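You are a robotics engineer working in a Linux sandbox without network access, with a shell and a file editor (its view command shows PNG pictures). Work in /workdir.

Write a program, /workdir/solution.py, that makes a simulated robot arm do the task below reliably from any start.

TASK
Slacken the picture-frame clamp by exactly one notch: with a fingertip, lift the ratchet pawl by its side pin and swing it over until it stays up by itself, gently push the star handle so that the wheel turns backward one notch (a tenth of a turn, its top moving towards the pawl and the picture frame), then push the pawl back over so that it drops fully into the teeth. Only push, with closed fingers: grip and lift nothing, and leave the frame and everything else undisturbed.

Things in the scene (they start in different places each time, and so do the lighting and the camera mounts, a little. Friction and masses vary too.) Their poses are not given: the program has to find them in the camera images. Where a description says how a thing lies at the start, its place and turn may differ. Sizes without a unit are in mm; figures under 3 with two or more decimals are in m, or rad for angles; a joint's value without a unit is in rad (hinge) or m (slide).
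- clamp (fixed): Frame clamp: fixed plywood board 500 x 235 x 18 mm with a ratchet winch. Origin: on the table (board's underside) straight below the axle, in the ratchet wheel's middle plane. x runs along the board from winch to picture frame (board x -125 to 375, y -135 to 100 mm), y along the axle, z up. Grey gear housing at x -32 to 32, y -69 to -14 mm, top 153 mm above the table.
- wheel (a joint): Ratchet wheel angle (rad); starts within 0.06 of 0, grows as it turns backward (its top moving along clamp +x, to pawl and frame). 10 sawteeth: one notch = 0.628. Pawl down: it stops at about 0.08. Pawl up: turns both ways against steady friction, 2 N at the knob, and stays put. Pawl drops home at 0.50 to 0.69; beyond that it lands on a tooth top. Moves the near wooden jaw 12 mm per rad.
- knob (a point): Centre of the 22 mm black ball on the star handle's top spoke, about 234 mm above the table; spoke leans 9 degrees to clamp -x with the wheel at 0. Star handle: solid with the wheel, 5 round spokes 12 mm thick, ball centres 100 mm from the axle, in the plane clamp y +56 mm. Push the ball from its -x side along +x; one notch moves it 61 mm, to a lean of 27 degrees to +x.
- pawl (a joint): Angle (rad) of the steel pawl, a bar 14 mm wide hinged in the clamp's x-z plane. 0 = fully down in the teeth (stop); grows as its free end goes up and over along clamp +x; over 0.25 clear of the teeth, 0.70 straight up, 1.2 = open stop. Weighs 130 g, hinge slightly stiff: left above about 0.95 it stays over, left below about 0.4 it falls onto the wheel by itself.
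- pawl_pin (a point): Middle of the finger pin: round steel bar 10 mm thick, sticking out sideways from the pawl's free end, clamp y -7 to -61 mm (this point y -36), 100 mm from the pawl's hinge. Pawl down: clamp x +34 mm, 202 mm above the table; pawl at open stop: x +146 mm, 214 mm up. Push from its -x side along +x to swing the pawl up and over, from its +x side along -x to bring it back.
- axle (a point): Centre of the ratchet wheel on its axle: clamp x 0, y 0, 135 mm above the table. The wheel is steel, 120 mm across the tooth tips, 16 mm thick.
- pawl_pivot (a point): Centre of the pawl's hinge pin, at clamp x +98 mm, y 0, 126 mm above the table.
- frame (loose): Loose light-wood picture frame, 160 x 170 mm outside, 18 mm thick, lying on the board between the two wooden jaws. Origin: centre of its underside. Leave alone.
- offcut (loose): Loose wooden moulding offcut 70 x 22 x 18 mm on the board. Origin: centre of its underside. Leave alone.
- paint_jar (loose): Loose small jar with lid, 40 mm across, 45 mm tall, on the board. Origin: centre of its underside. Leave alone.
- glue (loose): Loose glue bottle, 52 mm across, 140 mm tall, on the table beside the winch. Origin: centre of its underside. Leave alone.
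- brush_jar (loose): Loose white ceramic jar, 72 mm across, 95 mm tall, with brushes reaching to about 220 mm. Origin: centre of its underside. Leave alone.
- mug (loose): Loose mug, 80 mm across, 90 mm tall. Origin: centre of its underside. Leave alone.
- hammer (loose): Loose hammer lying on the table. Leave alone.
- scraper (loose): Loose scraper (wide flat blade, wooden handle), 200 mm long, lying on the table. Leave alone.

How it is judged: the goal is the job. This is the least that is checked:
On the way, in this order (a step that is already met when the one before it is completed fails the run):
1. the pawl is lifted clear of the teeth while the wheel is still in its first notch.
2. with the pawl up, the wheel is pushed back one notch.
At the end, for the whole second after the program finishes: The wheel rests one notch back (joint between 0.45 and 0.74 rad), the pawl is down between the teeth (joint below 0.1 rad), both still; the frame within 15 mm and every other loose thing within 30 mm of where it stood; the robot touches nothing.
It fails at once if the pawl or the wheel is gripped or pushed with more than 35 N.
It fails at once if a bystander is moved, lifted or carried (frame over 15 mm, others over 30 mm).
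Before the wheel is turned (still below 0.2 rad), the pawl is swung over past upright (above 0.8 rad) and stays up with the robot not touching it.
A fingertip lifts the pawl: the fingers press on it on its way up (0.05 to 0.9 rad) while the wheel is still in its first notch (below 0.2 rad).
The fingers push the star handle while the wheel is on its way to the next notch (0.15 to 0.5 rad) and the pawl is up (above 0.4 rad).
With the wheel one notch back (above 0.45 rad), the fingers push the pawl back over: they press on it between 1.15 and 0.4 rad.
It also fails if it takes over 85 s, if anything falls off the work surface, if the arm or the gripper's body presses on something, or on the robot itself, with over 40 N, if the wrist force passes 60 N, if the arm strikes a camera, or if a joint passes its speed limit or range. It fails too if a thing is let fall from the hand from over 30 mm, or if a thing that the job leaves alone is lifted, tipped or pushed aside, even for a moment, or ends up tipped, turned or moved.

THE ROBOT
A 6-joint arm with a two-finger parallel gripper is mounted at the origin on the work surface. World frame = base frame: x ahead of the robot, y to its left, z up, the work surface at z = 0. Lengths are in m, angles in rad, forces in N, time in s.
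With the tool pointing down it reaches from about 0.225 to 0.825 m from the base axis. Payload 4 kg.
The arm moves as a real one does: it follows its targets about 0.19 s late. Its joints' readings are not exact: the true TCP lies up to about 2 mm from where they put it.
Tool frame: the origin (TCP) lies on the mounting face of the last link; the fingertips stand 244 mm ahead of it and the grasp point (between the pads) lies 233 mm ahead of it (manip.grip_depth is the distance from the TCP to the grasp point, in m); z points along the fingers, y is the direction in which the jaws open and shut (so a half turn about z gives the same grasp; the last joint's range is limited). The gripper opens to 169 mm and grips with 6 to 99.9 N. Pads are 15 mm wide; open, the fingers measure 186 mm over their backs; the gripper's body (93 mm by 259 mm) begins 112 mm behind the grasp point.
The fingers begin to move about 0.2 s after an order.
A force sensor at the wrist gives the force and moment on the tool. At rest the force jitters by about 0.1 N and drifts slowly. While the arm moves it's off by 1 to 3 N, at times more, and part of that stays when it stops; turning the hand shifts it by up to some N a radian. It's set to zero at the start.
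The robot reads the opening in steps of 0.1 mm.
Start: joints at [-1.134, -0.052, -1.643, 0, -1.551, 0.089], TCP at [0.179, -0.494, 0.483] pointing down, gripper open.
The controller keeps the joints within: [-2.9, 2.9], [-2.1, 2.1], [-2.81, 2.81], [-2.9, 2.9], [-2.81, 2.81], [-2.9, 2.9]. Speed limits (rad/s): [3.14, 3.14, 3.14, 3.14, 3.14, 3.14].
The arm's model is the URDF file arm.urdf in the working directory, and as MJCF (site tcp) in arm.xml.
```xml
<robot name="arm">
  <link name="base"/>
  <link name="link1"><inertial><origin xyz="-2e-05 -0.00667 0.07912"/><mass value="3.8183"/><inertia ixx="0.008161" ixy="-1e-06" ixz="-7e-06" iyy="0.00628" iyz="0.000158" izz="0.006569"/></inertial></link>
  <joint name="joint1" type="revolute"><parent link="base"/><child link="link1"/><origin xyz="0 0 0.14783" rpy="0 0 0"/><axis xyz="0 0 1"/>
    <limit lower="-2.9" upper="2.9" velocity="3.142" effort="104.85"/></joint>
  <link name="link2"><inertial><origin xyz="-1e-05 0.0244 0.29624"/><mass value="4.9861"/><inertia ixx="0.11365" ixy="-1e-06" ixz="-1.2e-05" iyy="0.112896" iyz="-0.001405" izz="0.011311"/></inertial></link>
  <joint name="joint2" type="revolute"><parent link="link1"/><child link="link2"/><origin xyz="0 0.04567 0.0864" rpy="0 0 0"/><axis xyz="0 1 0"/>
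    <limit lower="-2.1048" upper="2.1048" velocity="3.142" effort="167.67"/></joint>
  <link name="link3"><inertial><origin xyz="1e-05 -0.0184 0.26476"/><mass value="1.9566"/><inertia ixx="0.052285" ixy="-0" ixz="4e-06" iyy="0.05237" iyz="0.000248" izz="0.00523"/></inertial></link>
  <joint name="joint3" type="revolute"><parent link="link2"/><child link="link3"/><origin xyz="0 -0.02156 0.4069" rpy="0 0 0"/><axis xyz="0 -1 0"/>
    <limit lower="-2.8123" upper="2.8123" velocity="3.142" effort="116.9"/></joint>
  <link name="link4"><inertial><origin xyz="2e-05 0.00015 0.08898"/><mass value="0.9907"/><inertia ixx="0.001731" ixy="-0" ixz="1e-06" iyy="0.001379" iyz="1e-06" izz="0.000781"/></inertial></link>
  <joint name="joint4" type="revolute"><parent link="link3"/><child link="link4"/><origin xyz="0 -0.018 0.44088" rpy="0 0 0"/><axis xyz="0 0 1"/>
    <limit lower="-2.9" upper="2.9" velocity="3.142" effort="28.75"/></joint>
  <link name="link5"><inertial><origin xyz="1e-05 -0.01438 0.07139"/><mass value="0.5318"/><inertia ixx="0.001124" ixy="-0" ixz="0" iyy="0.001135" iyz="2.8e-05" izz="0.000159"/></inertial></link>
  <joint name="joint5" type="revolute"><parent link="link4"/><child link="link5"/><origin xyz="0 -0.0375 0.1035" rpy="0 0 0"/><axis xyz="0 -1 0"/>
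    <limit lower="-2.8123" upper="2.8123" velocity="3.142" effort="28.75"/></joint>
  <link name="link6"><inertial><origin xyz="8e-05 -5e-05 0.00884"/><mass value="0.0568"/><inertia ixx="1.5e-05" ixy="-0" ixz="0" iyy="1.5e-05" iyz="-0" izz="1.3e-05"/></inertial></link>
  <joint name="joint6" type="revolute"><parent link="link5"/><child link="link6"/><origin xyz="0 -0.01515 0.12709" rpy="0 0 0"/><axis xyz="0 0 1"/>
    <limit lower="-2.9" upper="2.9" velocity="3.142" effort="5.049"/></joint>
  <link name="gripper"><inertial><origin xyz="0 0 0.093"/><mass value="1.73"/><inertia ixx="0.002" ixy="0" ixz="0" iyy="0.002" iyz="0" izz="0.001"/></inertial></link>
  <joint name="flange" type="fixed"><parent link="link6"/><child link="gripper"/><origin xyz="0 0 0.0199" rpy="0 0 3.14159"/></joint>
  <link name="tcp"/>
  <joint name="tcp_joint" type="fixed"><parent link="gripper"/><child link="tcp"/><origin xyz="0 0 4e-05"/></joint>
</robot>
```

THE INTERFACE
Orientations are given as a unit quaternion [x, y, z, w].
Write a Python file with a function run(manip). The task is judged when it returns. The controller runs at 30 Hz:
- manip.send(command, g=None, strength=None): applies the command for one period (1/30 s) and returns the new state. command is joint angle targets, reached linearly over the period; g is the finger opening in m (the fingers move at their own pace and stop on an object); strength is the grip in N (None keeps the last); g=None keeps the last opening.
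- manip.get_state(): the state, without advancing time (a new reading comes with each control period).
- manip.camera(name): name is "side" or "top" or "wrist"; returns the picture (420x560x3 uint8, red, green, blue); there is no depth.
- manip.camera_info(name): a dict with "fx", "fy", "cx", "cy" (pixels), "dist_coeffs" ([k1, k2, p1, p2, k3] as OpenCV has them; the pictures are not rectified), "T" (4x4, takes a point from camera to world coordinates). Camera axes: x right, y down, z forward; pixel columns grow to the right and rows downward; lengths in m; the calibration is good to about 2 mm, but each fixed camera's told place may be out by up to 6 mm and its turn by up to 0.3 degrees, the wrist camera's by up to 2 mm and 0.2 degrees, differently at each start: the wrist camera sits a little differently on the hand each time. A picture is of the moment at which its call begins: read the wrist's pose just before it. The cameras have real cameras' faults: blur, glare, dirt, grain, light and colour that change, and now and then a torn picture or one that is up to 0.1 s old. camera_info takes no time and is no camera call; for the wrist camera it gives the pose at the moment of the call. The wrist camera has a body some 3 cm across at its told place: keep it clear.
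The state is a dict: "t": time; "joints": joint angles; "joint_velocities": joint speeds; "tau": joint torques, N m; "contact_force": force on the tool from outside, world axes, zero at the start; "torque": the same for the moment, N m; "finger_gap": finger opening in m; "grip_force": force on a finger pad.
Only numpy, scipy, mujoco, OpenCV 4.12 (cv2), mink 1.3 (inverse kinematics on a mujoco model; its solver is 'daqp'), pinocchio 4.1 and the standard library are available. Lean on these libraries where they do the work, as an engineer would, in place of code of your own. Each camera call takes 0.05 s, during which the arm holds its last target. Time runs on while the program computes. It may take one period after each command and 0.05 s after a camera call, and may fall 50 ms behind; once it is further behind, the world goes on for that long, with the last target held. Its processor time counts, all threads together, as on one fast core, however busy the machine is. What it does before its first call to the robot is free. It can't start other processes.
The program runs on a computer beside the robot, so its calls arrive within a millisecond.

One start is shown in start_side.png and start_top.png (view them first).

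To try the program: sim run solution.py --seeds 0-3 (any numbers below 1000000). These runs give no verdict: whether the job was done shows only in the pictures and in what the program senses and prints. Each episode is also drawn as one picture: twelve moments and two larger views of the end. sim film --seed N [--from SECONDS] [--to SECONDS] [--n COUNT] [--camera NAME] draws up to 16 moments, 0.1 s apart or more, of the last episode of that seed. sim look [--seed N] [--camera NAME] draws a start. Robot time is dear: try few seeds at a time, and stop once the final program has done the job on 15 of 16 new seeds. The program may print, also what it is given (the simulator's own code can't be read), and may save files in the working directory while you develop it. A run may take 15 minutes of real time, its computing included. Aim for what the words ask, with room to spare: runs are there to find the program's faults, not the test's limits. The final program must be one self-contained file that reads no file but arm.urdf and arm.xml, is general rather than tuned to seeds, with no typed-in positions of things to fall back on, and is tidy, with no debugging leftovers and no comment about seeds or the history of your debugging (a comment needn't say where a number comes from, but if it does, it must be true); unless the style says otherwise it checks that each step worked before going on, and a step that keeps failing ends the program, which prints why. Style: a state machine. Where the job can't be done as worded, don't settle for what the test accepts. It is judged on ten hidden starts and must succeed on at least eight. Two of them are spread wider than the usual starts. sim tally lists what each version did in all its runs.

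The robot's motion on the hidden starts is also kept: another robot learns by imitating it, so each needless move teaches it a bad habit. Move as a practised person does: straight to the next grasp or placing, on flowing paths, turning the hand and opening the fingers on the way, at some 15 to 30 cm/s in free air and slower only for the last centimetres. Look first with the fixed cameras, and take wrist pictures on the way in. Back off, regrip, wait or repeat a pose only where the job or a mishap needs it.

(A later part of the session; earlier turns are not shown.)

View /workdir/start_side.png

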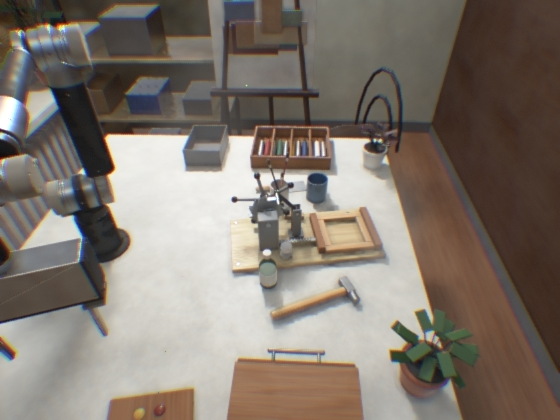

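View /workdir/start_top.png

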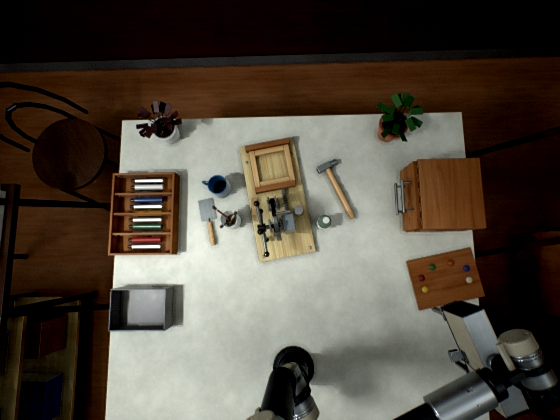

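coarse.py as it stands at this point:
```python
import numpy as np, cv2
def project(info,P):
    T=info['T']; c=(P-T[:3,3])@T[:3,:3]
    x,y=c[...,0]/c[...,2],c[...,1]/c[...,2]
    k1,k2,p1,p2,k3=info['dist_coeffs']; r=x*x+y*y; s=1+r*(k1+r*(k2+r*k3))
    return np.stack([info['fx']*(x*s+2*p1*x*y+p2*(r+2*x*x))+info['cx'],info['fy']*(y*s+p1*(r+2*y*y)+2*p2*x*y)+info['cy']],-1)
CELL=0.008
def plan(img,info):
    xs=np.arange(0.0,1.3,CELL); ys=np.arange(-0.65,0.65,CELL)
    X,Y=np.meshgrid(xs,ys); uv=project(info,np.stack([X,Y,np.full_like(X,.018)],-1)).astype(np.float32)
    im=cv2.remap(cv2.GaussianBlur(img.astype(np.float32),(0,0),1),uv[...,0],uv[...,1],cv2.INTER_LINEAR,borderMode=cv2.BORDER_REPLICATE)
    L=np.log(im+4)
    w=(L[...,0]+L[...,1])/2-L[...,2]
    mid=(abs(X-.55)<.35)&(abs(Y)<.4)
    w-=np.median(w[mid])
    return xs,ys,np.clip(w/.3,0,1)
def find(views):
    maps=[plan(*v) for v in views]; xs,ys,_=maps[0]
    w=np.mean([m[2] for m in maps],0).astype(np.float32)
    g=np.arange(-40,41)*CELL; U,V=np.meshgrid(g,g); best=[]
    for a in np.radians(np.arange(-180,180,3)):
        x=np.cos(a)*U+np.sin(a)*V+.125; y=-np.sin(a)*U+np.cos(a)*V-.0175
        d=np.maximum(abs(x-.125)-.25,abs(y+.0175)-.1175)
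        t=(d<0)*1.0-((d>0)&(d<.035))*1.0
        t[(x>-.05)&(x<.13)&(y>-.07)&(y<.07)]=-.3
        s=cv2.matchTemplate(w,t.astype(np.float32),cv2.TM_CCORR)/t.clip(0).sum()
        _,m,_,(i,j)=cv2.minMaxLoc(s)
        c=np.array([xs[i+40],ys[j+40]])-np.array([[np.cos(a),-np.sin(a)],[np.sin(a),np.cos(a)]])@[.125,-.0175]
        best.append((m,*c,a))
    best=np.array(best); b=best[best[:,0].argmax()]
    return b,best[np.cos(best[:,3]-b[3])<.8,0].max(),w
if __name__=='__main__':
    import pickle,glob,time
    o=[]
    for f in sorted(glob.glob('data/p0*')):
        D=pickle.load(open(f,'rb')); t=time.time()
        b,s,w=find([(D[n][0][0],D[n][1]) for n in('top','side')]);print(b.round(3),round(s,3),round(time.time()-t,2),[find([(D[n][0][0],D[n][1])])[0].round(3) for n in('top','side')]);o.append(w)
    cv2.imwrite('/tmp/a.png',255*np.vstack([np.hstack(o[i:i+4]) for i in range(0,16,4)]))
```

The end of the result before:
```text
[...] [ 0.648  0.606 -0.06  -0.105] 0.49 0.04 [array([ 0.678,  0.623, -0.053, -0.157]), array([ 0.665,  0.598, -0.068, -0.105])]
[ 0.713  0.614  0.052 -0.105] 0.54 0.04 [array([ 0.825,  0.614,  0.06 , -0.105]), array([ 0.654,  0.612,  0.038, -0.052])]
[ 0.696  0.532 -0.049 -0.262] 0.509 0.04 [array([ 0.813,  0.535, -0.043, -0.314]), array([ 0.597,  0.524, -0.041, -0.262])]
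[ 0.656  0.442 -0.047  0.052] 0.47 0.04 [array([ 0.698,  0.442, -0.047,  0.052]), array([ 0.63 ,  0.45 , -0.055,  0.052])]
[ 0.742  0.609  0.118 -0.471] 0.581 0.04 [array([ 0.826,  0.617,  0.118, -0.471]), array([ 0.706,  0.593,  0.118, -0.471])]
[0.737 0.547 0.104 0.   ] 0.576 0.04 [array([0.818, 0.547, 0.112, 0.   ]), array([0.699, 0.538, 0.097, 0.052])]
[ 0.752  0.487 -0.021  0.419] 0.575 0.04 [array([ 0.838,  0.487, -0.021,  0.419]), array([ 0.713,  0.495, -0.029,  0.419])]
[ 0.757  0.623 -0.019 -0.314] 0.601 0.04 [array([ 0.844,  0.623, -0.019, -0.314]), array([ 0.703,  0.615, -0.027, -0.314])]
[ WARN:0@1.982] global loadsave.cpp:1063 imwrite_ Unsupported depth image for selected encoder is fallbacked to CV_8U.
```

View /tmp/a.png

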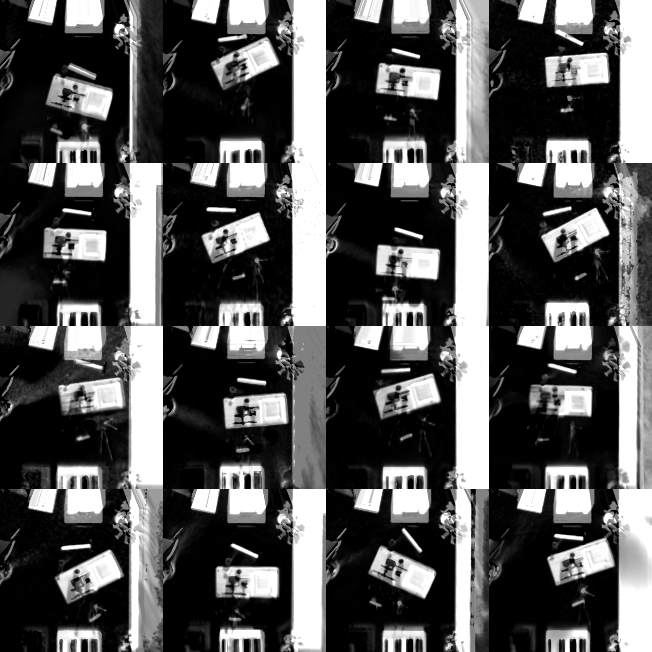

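```bash
cd /workdir; (sed '/^if __name__/,$d' coarse.py; cat <<'E'
import mujoco, mink, pickle, time
from scipy.spatial.transform import Rotation as Ro
M=mujoco.MjModel.from_xml_path('arm.xml'); C=mink.Configuration(M); task=mink.FrameTask('tcp','site',1,1)
def fk(q):
    C.update(q); T=C.get_transform_frame_to_world('tcp','site').as_matrix(); return T[:3,3]+.244*T[:3,2],T[:3,:3]
def ik(p,R,q):
    C.update(q); task.set_target(mink.SE3.from_rotation_and_translation(mink.SO3.from_matrix(R),p-.244*R[:,2]))
    for _ in range(3): C.integrate_inplace(mink.solve_ik(C,[task],1,'daqp',1e-6,limits=[]),1)
    return C.q.copy()
def run(manip):
    views=[(manip.camera(n),manip.camera_info(n)) for n in('top','side')]
    b,_,_=find(views); a=b[3]; Rc=Ro.from_euler('z',a).as_matrix(); o=np.array([b[1],b[2],0])
    q=manip.get_state()['joints']; log=[]; shots=[]
    Rt=Rc@np.diag([1,-1,-1.])
    for P,T in (([.0,-.036,.33],3),([.0,-.036,.28],1),([.11,-.036,.28],1),([-.045,.056,.28],1.3),([.05,.056,.28],1)):
        p0,R0=fk(q); p1=o+Rc@P; dr=Ro.from_matrix(Rt@R0.T).as_rotvec(); n=int(T*30)
        for i in range(1,n+16):
            s=min(1,i/n); s=s**3*(10-15*s+6*s*s)
            p=p0+s*(p1-p0); q=ik(p,Ro.from_rotvec(s*dr).as_matrix()@R0,q); st=manip.send(q,g=0,strength=20); log.append((q,st,p,fk(st['joints'])[0]))
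        shots.append({n:(manip.camera(n),manip.camera_info(n)) for n in('wrist','top','side')}|{'state':st})
        print(q.round(2),(fk(st['joints'])[0]-p).round(4),st['contact_force'].round(2),st['finger_gap'])
    pickle.dump(dict(b=b,views=views,log=log,shots=shots),open(f'data/p1_{b[1]:.3f}_{b[2]:.3f}.pkl','wb'))
E
) > probe1.py; sim run probe1.py --seeds 0-2; ls data pics
python3 - <<'E'
import pickle,glob,cv2,numpy as np
fs=sorted(glob.glob('data/p1*'))
cv2.imwrite('/tmp/a.png',np.vstack([np.hstack([pickle.load(open(f,'rb'))['shots'][i]['wrist'][0][...,::-1] for f in fs]) for i in range(5)]))
E
```

View /tmp/a.png

```text
seed 0: ran (12.0 s, 0.05 s of it while the program computed)
  peaks (forces smoothed over 0.04 s; joint_speed as a share of its limit): {'wrist_N': 1.64, 'joint_speed': 0.22}
  printed:
    [-0.12  0.01 -1.41  0.   -1.72  0.3 ] [-0.0001 -0.0001  0.    ] [-2.38 -0.37 -0.05] 0.000444
    [-0.12  0.   -1.51  0.   -1.63  0.3 ] [ 0.     -0.      0.0001] [-2.17 -0.27 -0.35] 0.000444
    [-0.17  0.27 -1.22 -0.   -1.65  0.25] [-0.0001 -0.0006  0.0002] [-2.46 -0.05  0.05] 0.000444
    [ 0.07 -0.04 -1.55  0.   -1.63  0.49] [-0.     -0.0002 -0.0001] [-2.31 -0.43 -0.26] 0.000444
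    [-0.    0.18 -1.32 -0.   -1.64  0.42] [ 0.     -0.0003  0.0002] [-1.94 -0.23 -0.  ] 0.000444
seed 1: ran (12.01 s, 0.06 s of it while the program computed)
  peaks (forces smoothed over 0.04 s; joint_speed as a share of its limit): {'wrist_N': 1.64, 'joint_speed': 0.32}
  printed:
    [ 0.23 -0.03 -1.45 -0.   -1.72 -0.03] [-0.     -0.0002  0.    ] [ 0.4   2.52 -0.29] 0.000444
    [ 0.23 -0.04 -1.55  0.   -1.63 -0.03] [0.     0.     0.0001] [0.47 2.62 0.31] 0.000444
    [ 0.24  0.23 -1.26 -0.   -1.65 -0.02] [0.0001 0.     0.0002] [0.48 2.99 0.09] 0.000444
    [ 0.42 -0.16 -1.66  0.   -1.64  0.16] [ 0.0001 -0.0004 -0.0001] [ 0.34  2.57 -0.15] 0.000444
    [ 0.39  0.08 -1.44 -0.   -1.63  0.13] [ 0.0002 -0.0006  0.0001] [ 0.72  2.47 -0.12] 0.000444
seed 2: ran (12.0 s, 0.05 s of it while the program computed)
  peaks (forces smoothed over 0.04 s; joint_speed as a share of its limit): {'wrist_N': 1.6, 'joint_speed': 0.22}
  printed:
    [-0.11  0.12 -1.3  -0.   -1.72 -0.06] [-0.0001 -0.0001  0.    ] [0.07 0.26 0.04] 0.000444
    [-0.11  0.11 -1.4   0.   -1.63 -0.06] [ 0.     -0.      0.0001] [ 0.02  0.76 -0.12] 0.000444
    [-0.1   0.39 -1.07 -0.   -1.68 -0.05] [ 0.     -0.      0.0002] [ 0.03  0.6  -0.35] 0.000444
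    [ 0.06 -0.02 -1.53  0.   -1.63  0.11] [ 0.     -0.0004 -0.0001] [ 0.17  0.5  -0.37] 0.000444
    [ 0.04  0.22 -1.28 -0.   -1.64  0.09] [ 0.     -0.0007  0.0002] [-0.02  0.75 -0.27] 0.000444
seed 0 drawn, picture: /workdir/pics/film_19_0.png
seed 1 drawn, picture: /workdir/pics/film_19_1.png
seed 2 drawn, picture: /workdir/pics/film_19_2.png
3 run
data:
p0_1799216438383044031.pkl
p0_1799216439182319253.pkl
p0_1799216455783931647.pkl
p0_1799216455800185179.pkl
p0_1799216457088418030.pkl
p0_1799216457339786250.pkl
p0_1799216461282769730.pkl
p0_1799216461611262945.pkl
p0_1799216462880062413.pkl
p0_1799216462999534698.pkl
p0_1799216466762396919.pkl
p0_1799216467679541415.pkl
p0_1799216468687914087.pkl
p0_1799216468840945586.pkl
p0_1799216471796979110.pkl
p0_1799216471835376128.pkl
p1_0.515_0.111.pkl
p1_0.549_-0.079.pkl
p1_0.580_-0.074.pkl

pics:
film_19_0.png
film_19_1.png
film_19_2.png
look_1.png
look_2.png
look_3.png
look_4.png
```

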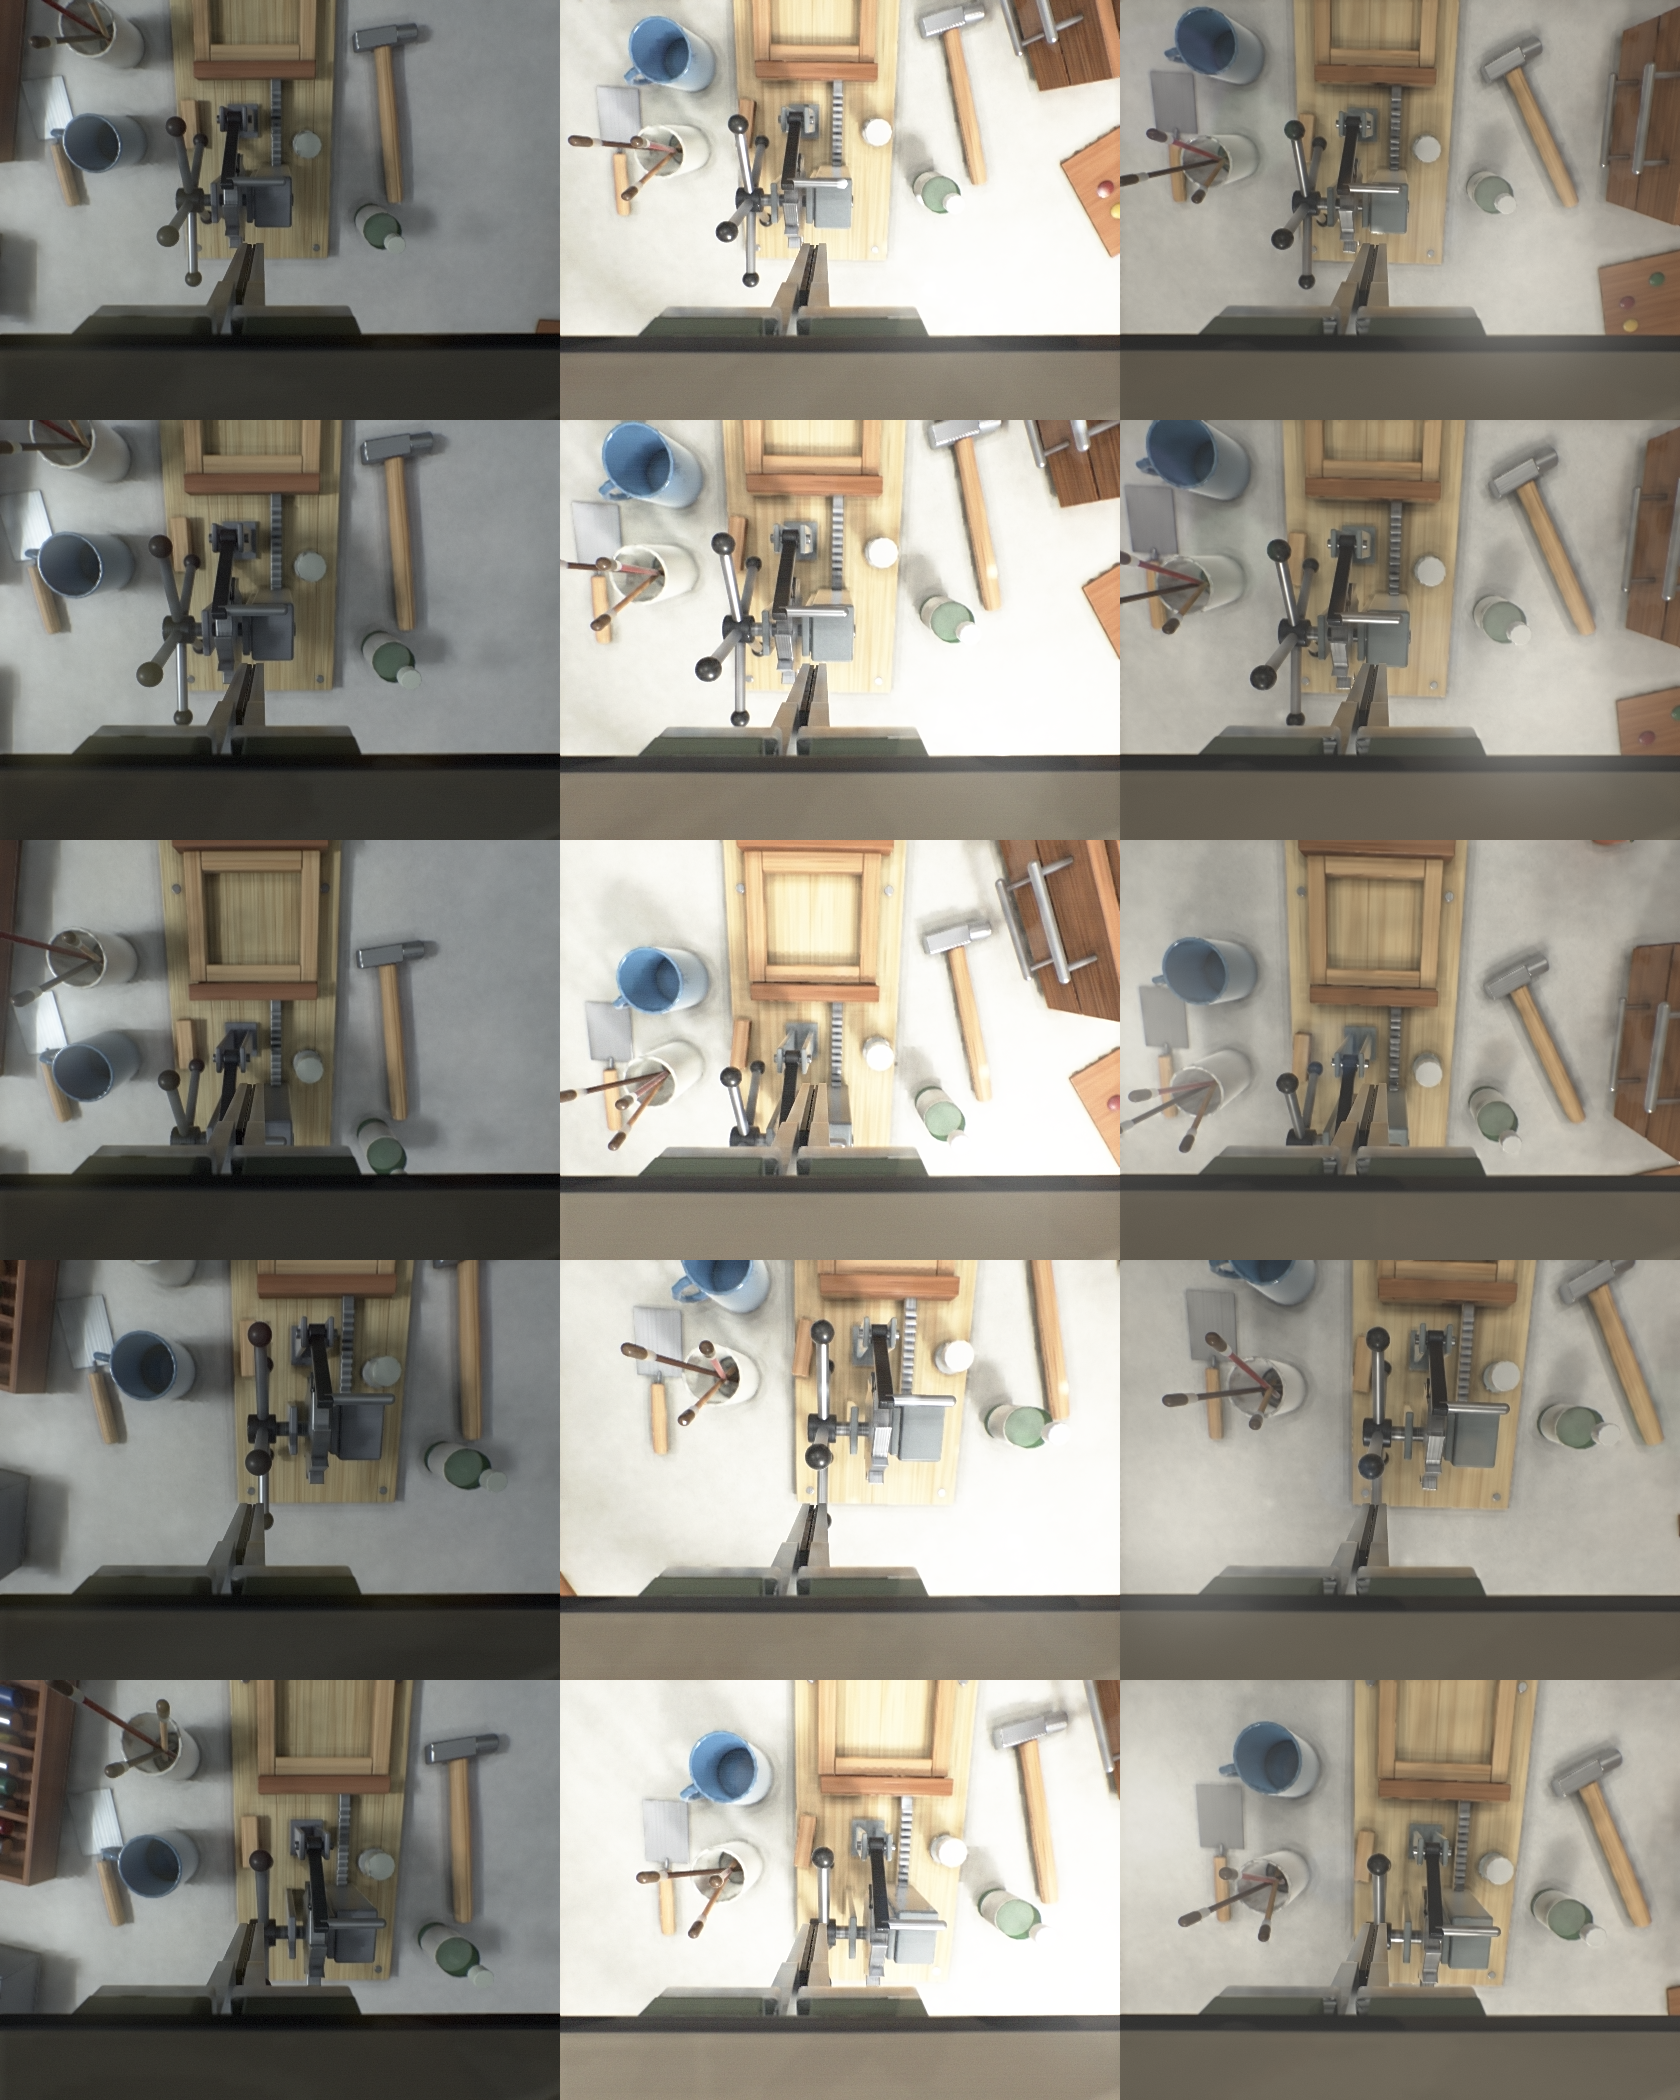

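```bash
cd /workdir; python3 - <<'E'
import pickle,glob,cv2,numpy as np
fs=sorted(glob.glob('data/p1*'))
D=pickle.load(open(fs[1],'rb'));D2=pickle.load(open(fs[2],'rb'))
r=lambda im,k:cv2.resize(im[...,::-1],None,fx=k,fy=k,interpolation=cv2.INTER_CUBIC)
cv2.imwrite('/tmp/a.png',np.hstack([r(D['shots'][1]['wrist'][0][80:340,120:340],4),r(D2['shots'][3]['wrist'][0][60:320,200:420],4)]))
cv2.imwrite('/tmp/b.png',np.hstack([r(d['shots'][2]['side'][0][60:280,200:400],4) for d in (D,D2)]))
E
```

View /tmp/a.png

View /tmp/b.png

View /workdir/pics/film_19_0.png

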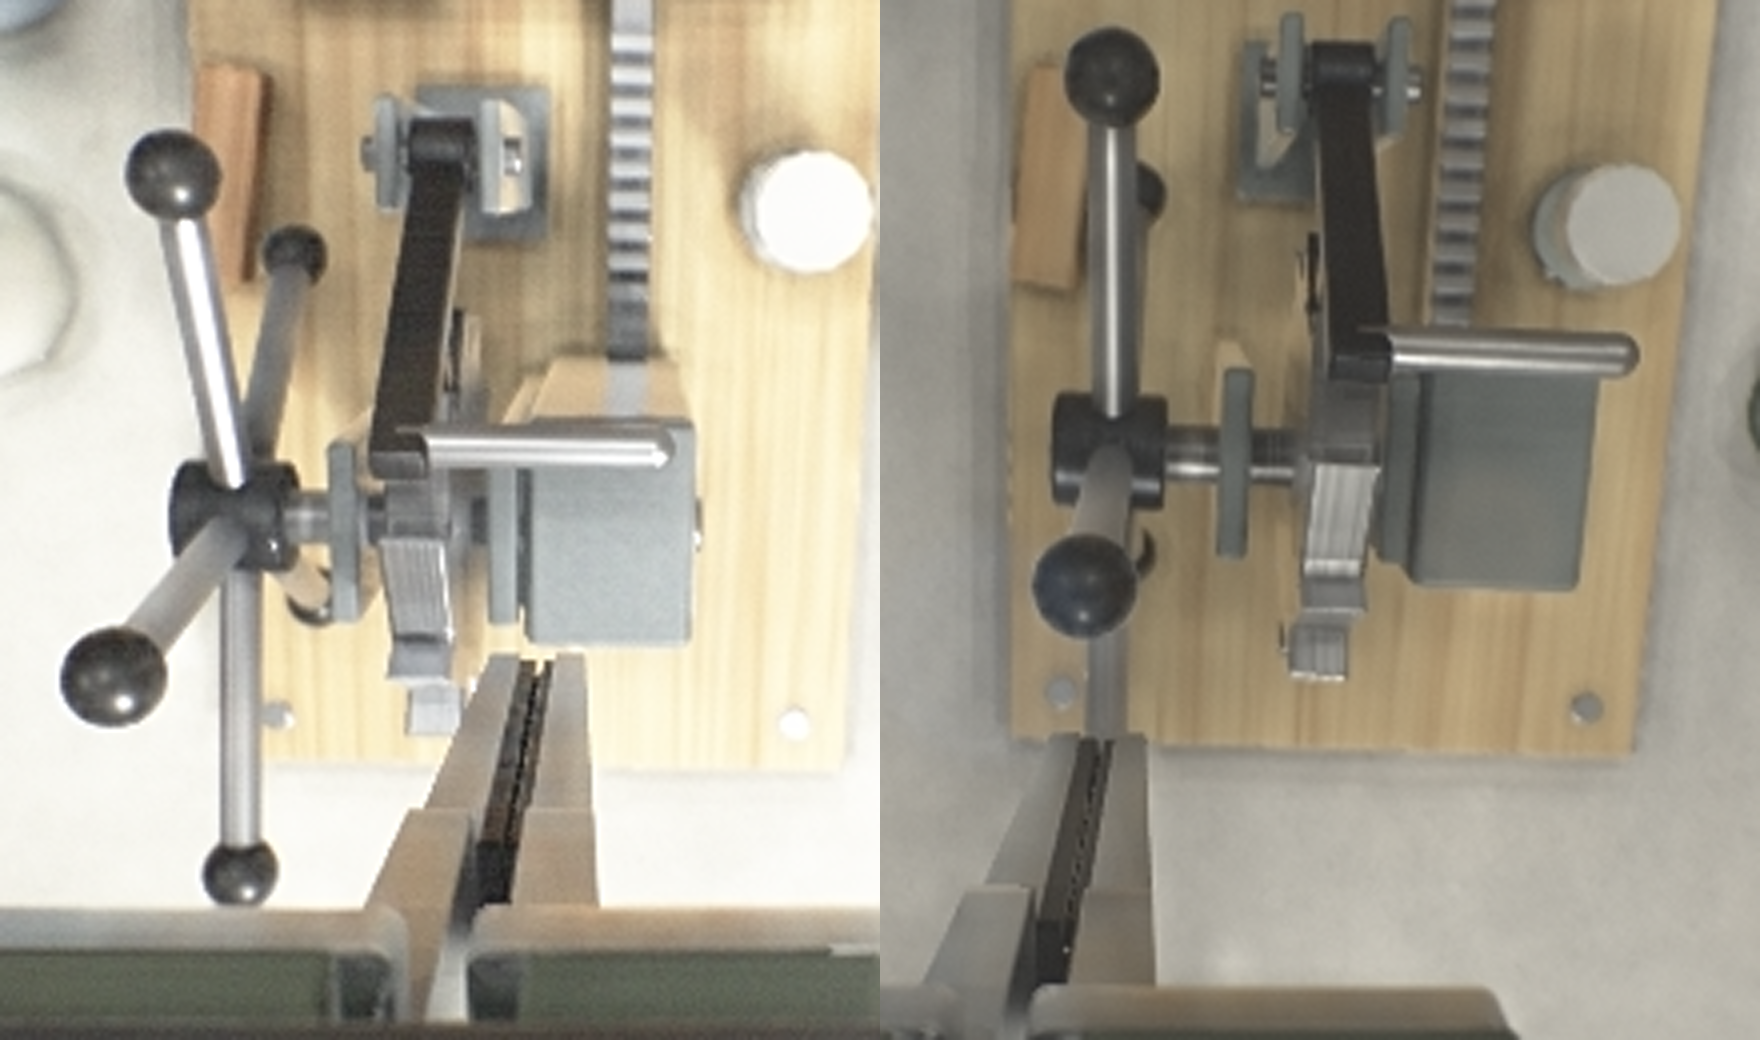

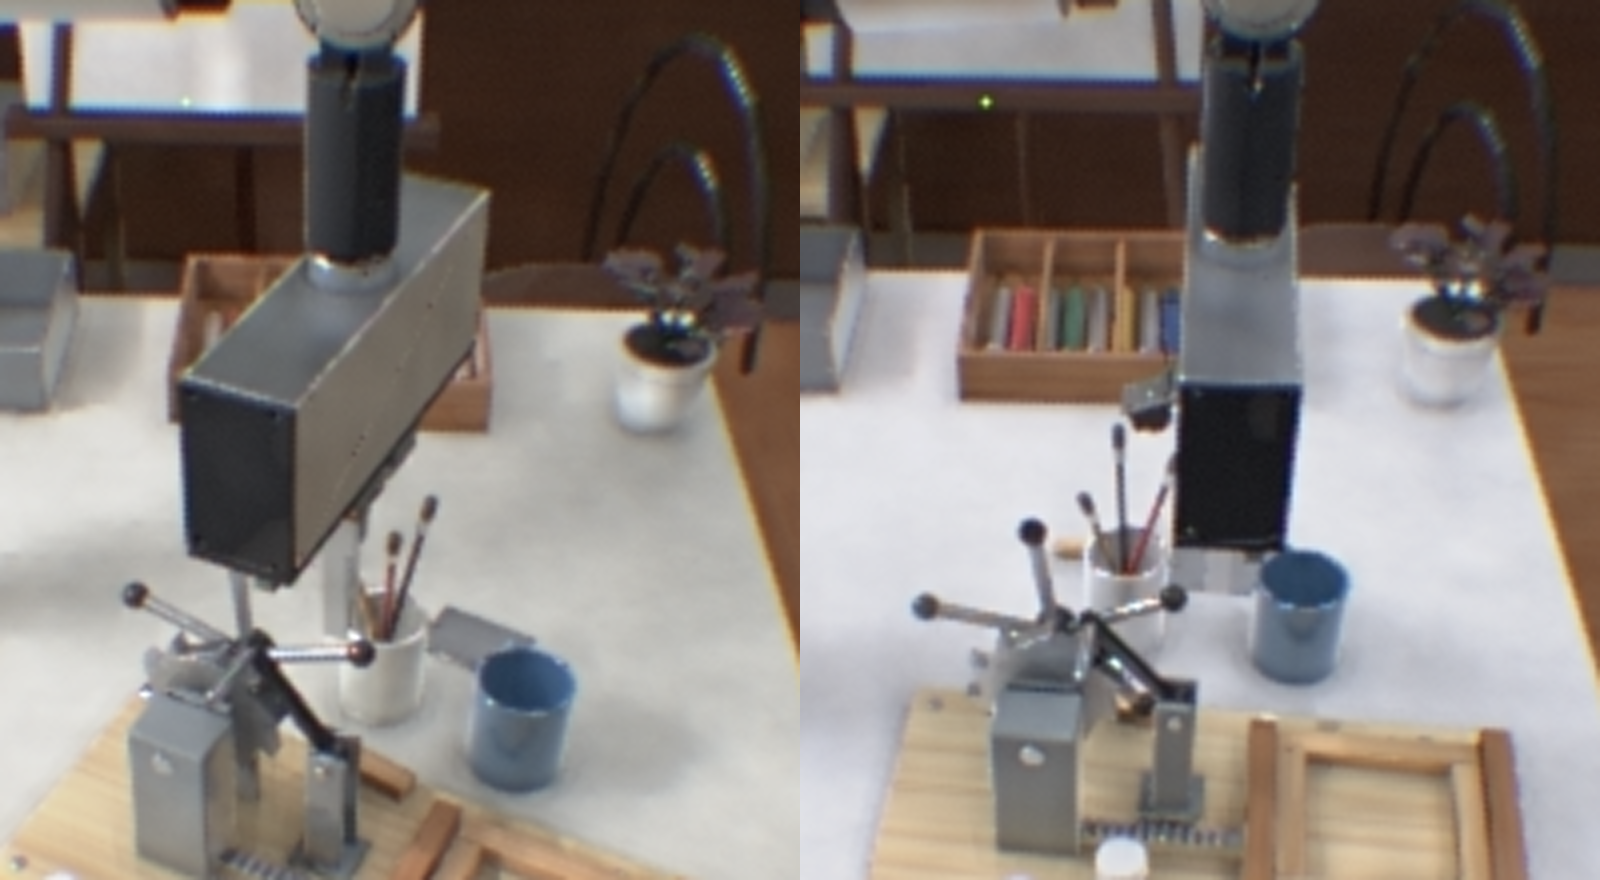

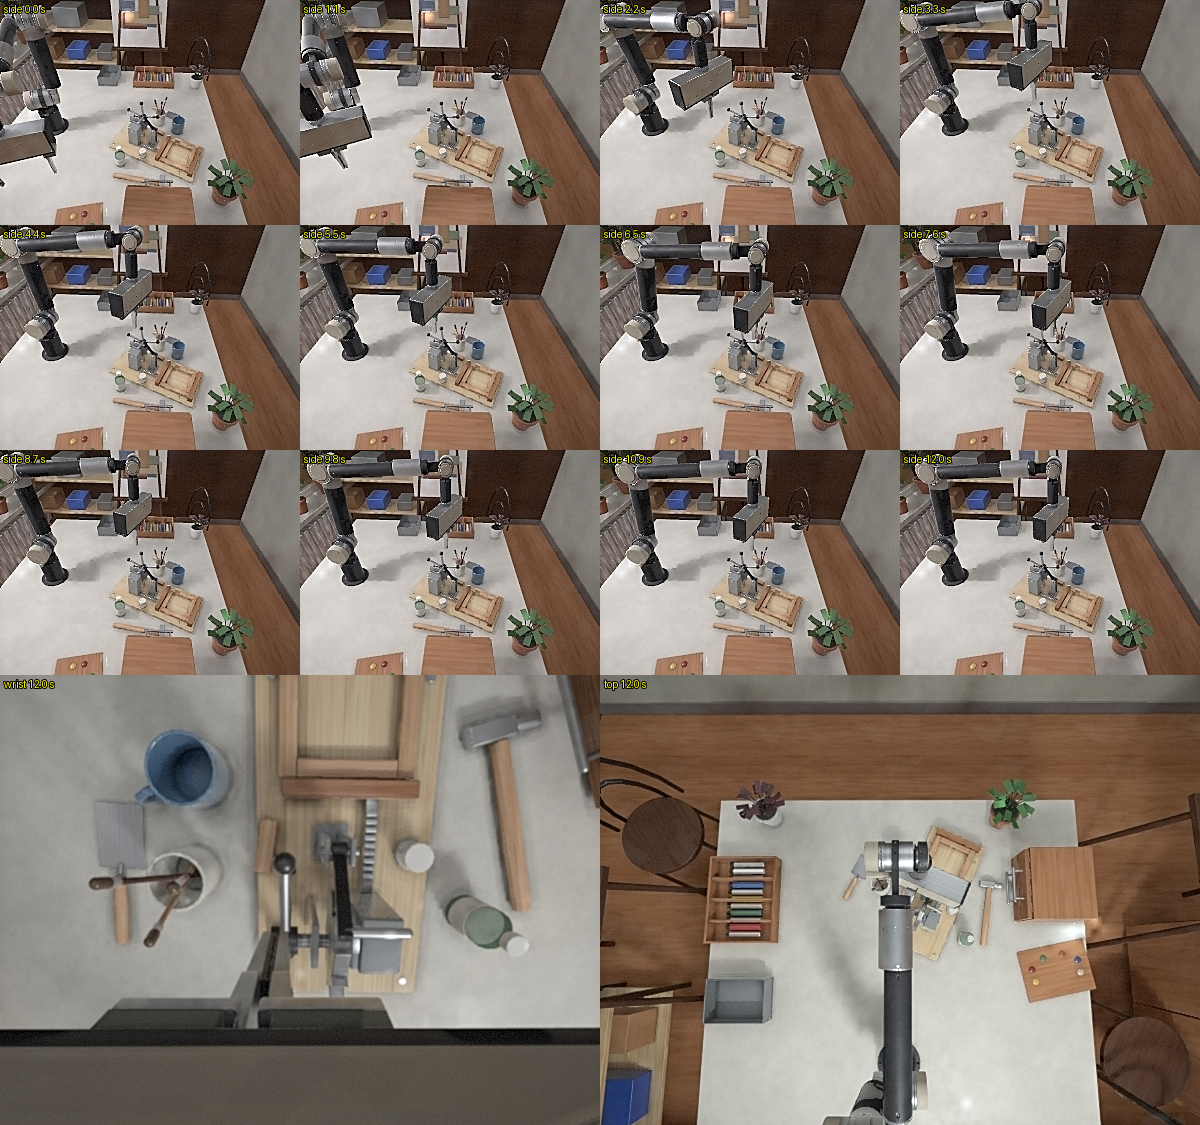

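```bash
cd /workdir; python3 - <<'E'
import pickle,glob,cv2,numpy as np
np.set_printoptions(precision=4,suppress=True)
D=pickle.load(open(sorted(glob.glob('data/p1*'))[1],'rb'))
info=D['shots'][1]['wrist'][1]
Tc=np.array([[ 0.0009,-0.969,-0.247,0.0853],[1,0.0009,-0.0002,0.0164],[0.0005,-0.247,0.969,0.0215]])
K=np.array([[info['fx'],0,info['cx']],[0,info['fy'],info['cy']],[0,0,1]])
for u,v in [(490,655),(585,655),(428,808),(592,808),(408,810),(370,900),(600,900)]:
    p=cv2.undistortPoints(np.array([[[120+(u+.5)/4-.5,80+(v+.5)/4-.5]]]),K,info['dist_coeffs'])[0,0]
    d=Tc[:,:3]@[*p,1]; t=(.0075-Tc[0,3])/d[0]; print(u,v,(Tc[:,3]+t*d)*1000)
L=D['log']; p=np.array([l[2] for l in L]); m=np.array([l[3] for l in L]); F=np.array([l[1]['contact_force'] for l in L])
for i in range(148,196,2): print(i,p[i]-p[148],m[i]-p[148],F[i])
print([round(l[1]['finger_gap'],3) for l in L[:100:6]],L[-1][1]['grip_force'])
E
```

```text
490 655 [  7.5     -7.7061 241.5179]
585 655 [  7.5      8.3832 241.6005]
428 808 [  7.5     -9.7597 182.6979]
592 808 [  7.5     11.2487 182.8345]
408 810 [  7.5    -12.2329 182.0951]
370 900 [  7.5    -12.8999 159.2994]
600 900 [  7.5     12.807  159.4888]
148 [0. 0. 0.] [ 0.     -0.      0.0002] [-2.1168 -0.5698 -0.0656]
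150 [ 0. -0.  0.] [ 0.     -0.      0.0001] [-2.2703 -0.3528 -0.1024]
152 [ 0.0009 -0.0004  0.    ] [ 0.     -0.      0.0001] [-2.2404 -0.5729  0.2033]
154 [ 0.0036 -0.0016  0.    ] [ 0.     -0.      0.0001] [-2.4126 -0.3383  0.1463]
156 [ 0.0087 -0.0039  0.    ] [-0.0001  0.     -0.0001] [-3.4829  0.1393  0.8866]
158 [ 0.0164 -0.0073  0.    ] [ 0.0016 -0.0005 -0.0005] [-2.883  -0.5129 -0.0486]
160 [ 0.0263 -0.0117  0.    ] [ 0.0057 -0.0021 -0.0003] [-2.9762 -0.377   0.2179]
162 [ 0.0378 -0.0168  0.    ] [ 0.0123 -0.0048 -0.    ] [-2.9779 -1.1032  1.2381]
164 [ 0.0502 -0.0224  0.    ] [ 0.021  -0.0085  0.0002] [-1.3515 -0.2055  0.9041]
166 [ 0.0627 -0.0279  0.    ] [ 0.0314 -0.013   0.0002] [-2.7055  0.3216  0.6026]
168 [ 0.0742 -0.033   0.    ] [ 0.0427 -0.018   0.0002] [-2.3501  0.8764 -0.4606]
170 [ 0.0841 -0.0374  0.    ] [ 0.0544 -0.0232  0.0001] [-2.6774 -0.1255  0.8254]
172 [ 0.0918 -0.0409  0.    ] [ 0.0659 -0.0284 -0.    ] [-2.5346 -2.7272  0.755 ]
174 [ 0.0969 -0.0432  0.    ] [ 0.0774 -0.0335 -0.0002] [-1.2528 -1.2864 -0.2012]
176 [ 0.0996 -0.0444  0.    ] [ 0.086  -0.0382 -0.0005] [-1.91   -0.8181  0.8362]
178 [ 0.1005 -0.0447  0.    ] [ 0.0923 -0.0423 -0.0007] [-2.7424 -2.0934 -0.8911]
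180 [ 0.1005 -0.0447  0.    ] [ 0.0964 -0.0441 -0.0007] [-2.2266 -0.97   -0.1988]
182 [ 0.1005 -0.0447  0.    ] [ 0.0985 -0.045  -0.0006] [-2.4172 -1.2124 -0.3006]
184 [ 0.1005 -0.0447  0.    ] [ 0.0996 -0.0452 -0.0003] [-2.1119 -0.0854 -0.0415]
186 [ 0.1005 -0.0447  0.    ] [ 0.1001 -0.0453 -0.0001] [-1.6239 -0.4384  0.0475]
188 [ 0.1005 -0.0447  0.    ] [ 0.1003 -0.0453  0.0001] [-2.0309 -0.1084  0.2424]
190 [ 0.1005 -0.0447  0.    ] [ 0.1004 -0.0453  0.0002] [-2.1442 -0.1524 -0.2664]
192 [ 0.1005 -0.0447  0.    ] [ 0.1004 -0.0453  0.0002] [-2.4576 -0.1378 -0.1682]
194 [ 0.1005 -0.0447  0.    ] [ 0.1004 -0.0454  0.0002] [-2.4571 -0.0498  0.0468]
[0.169, 0.166, 0.121, 0.07, 0.02, 0.0, 0.0, 0.0, 0.0, 0.0, 0.0, 0.0, 0.0, 0.0, 0.0, 0.0, 0.0] 0.0
```

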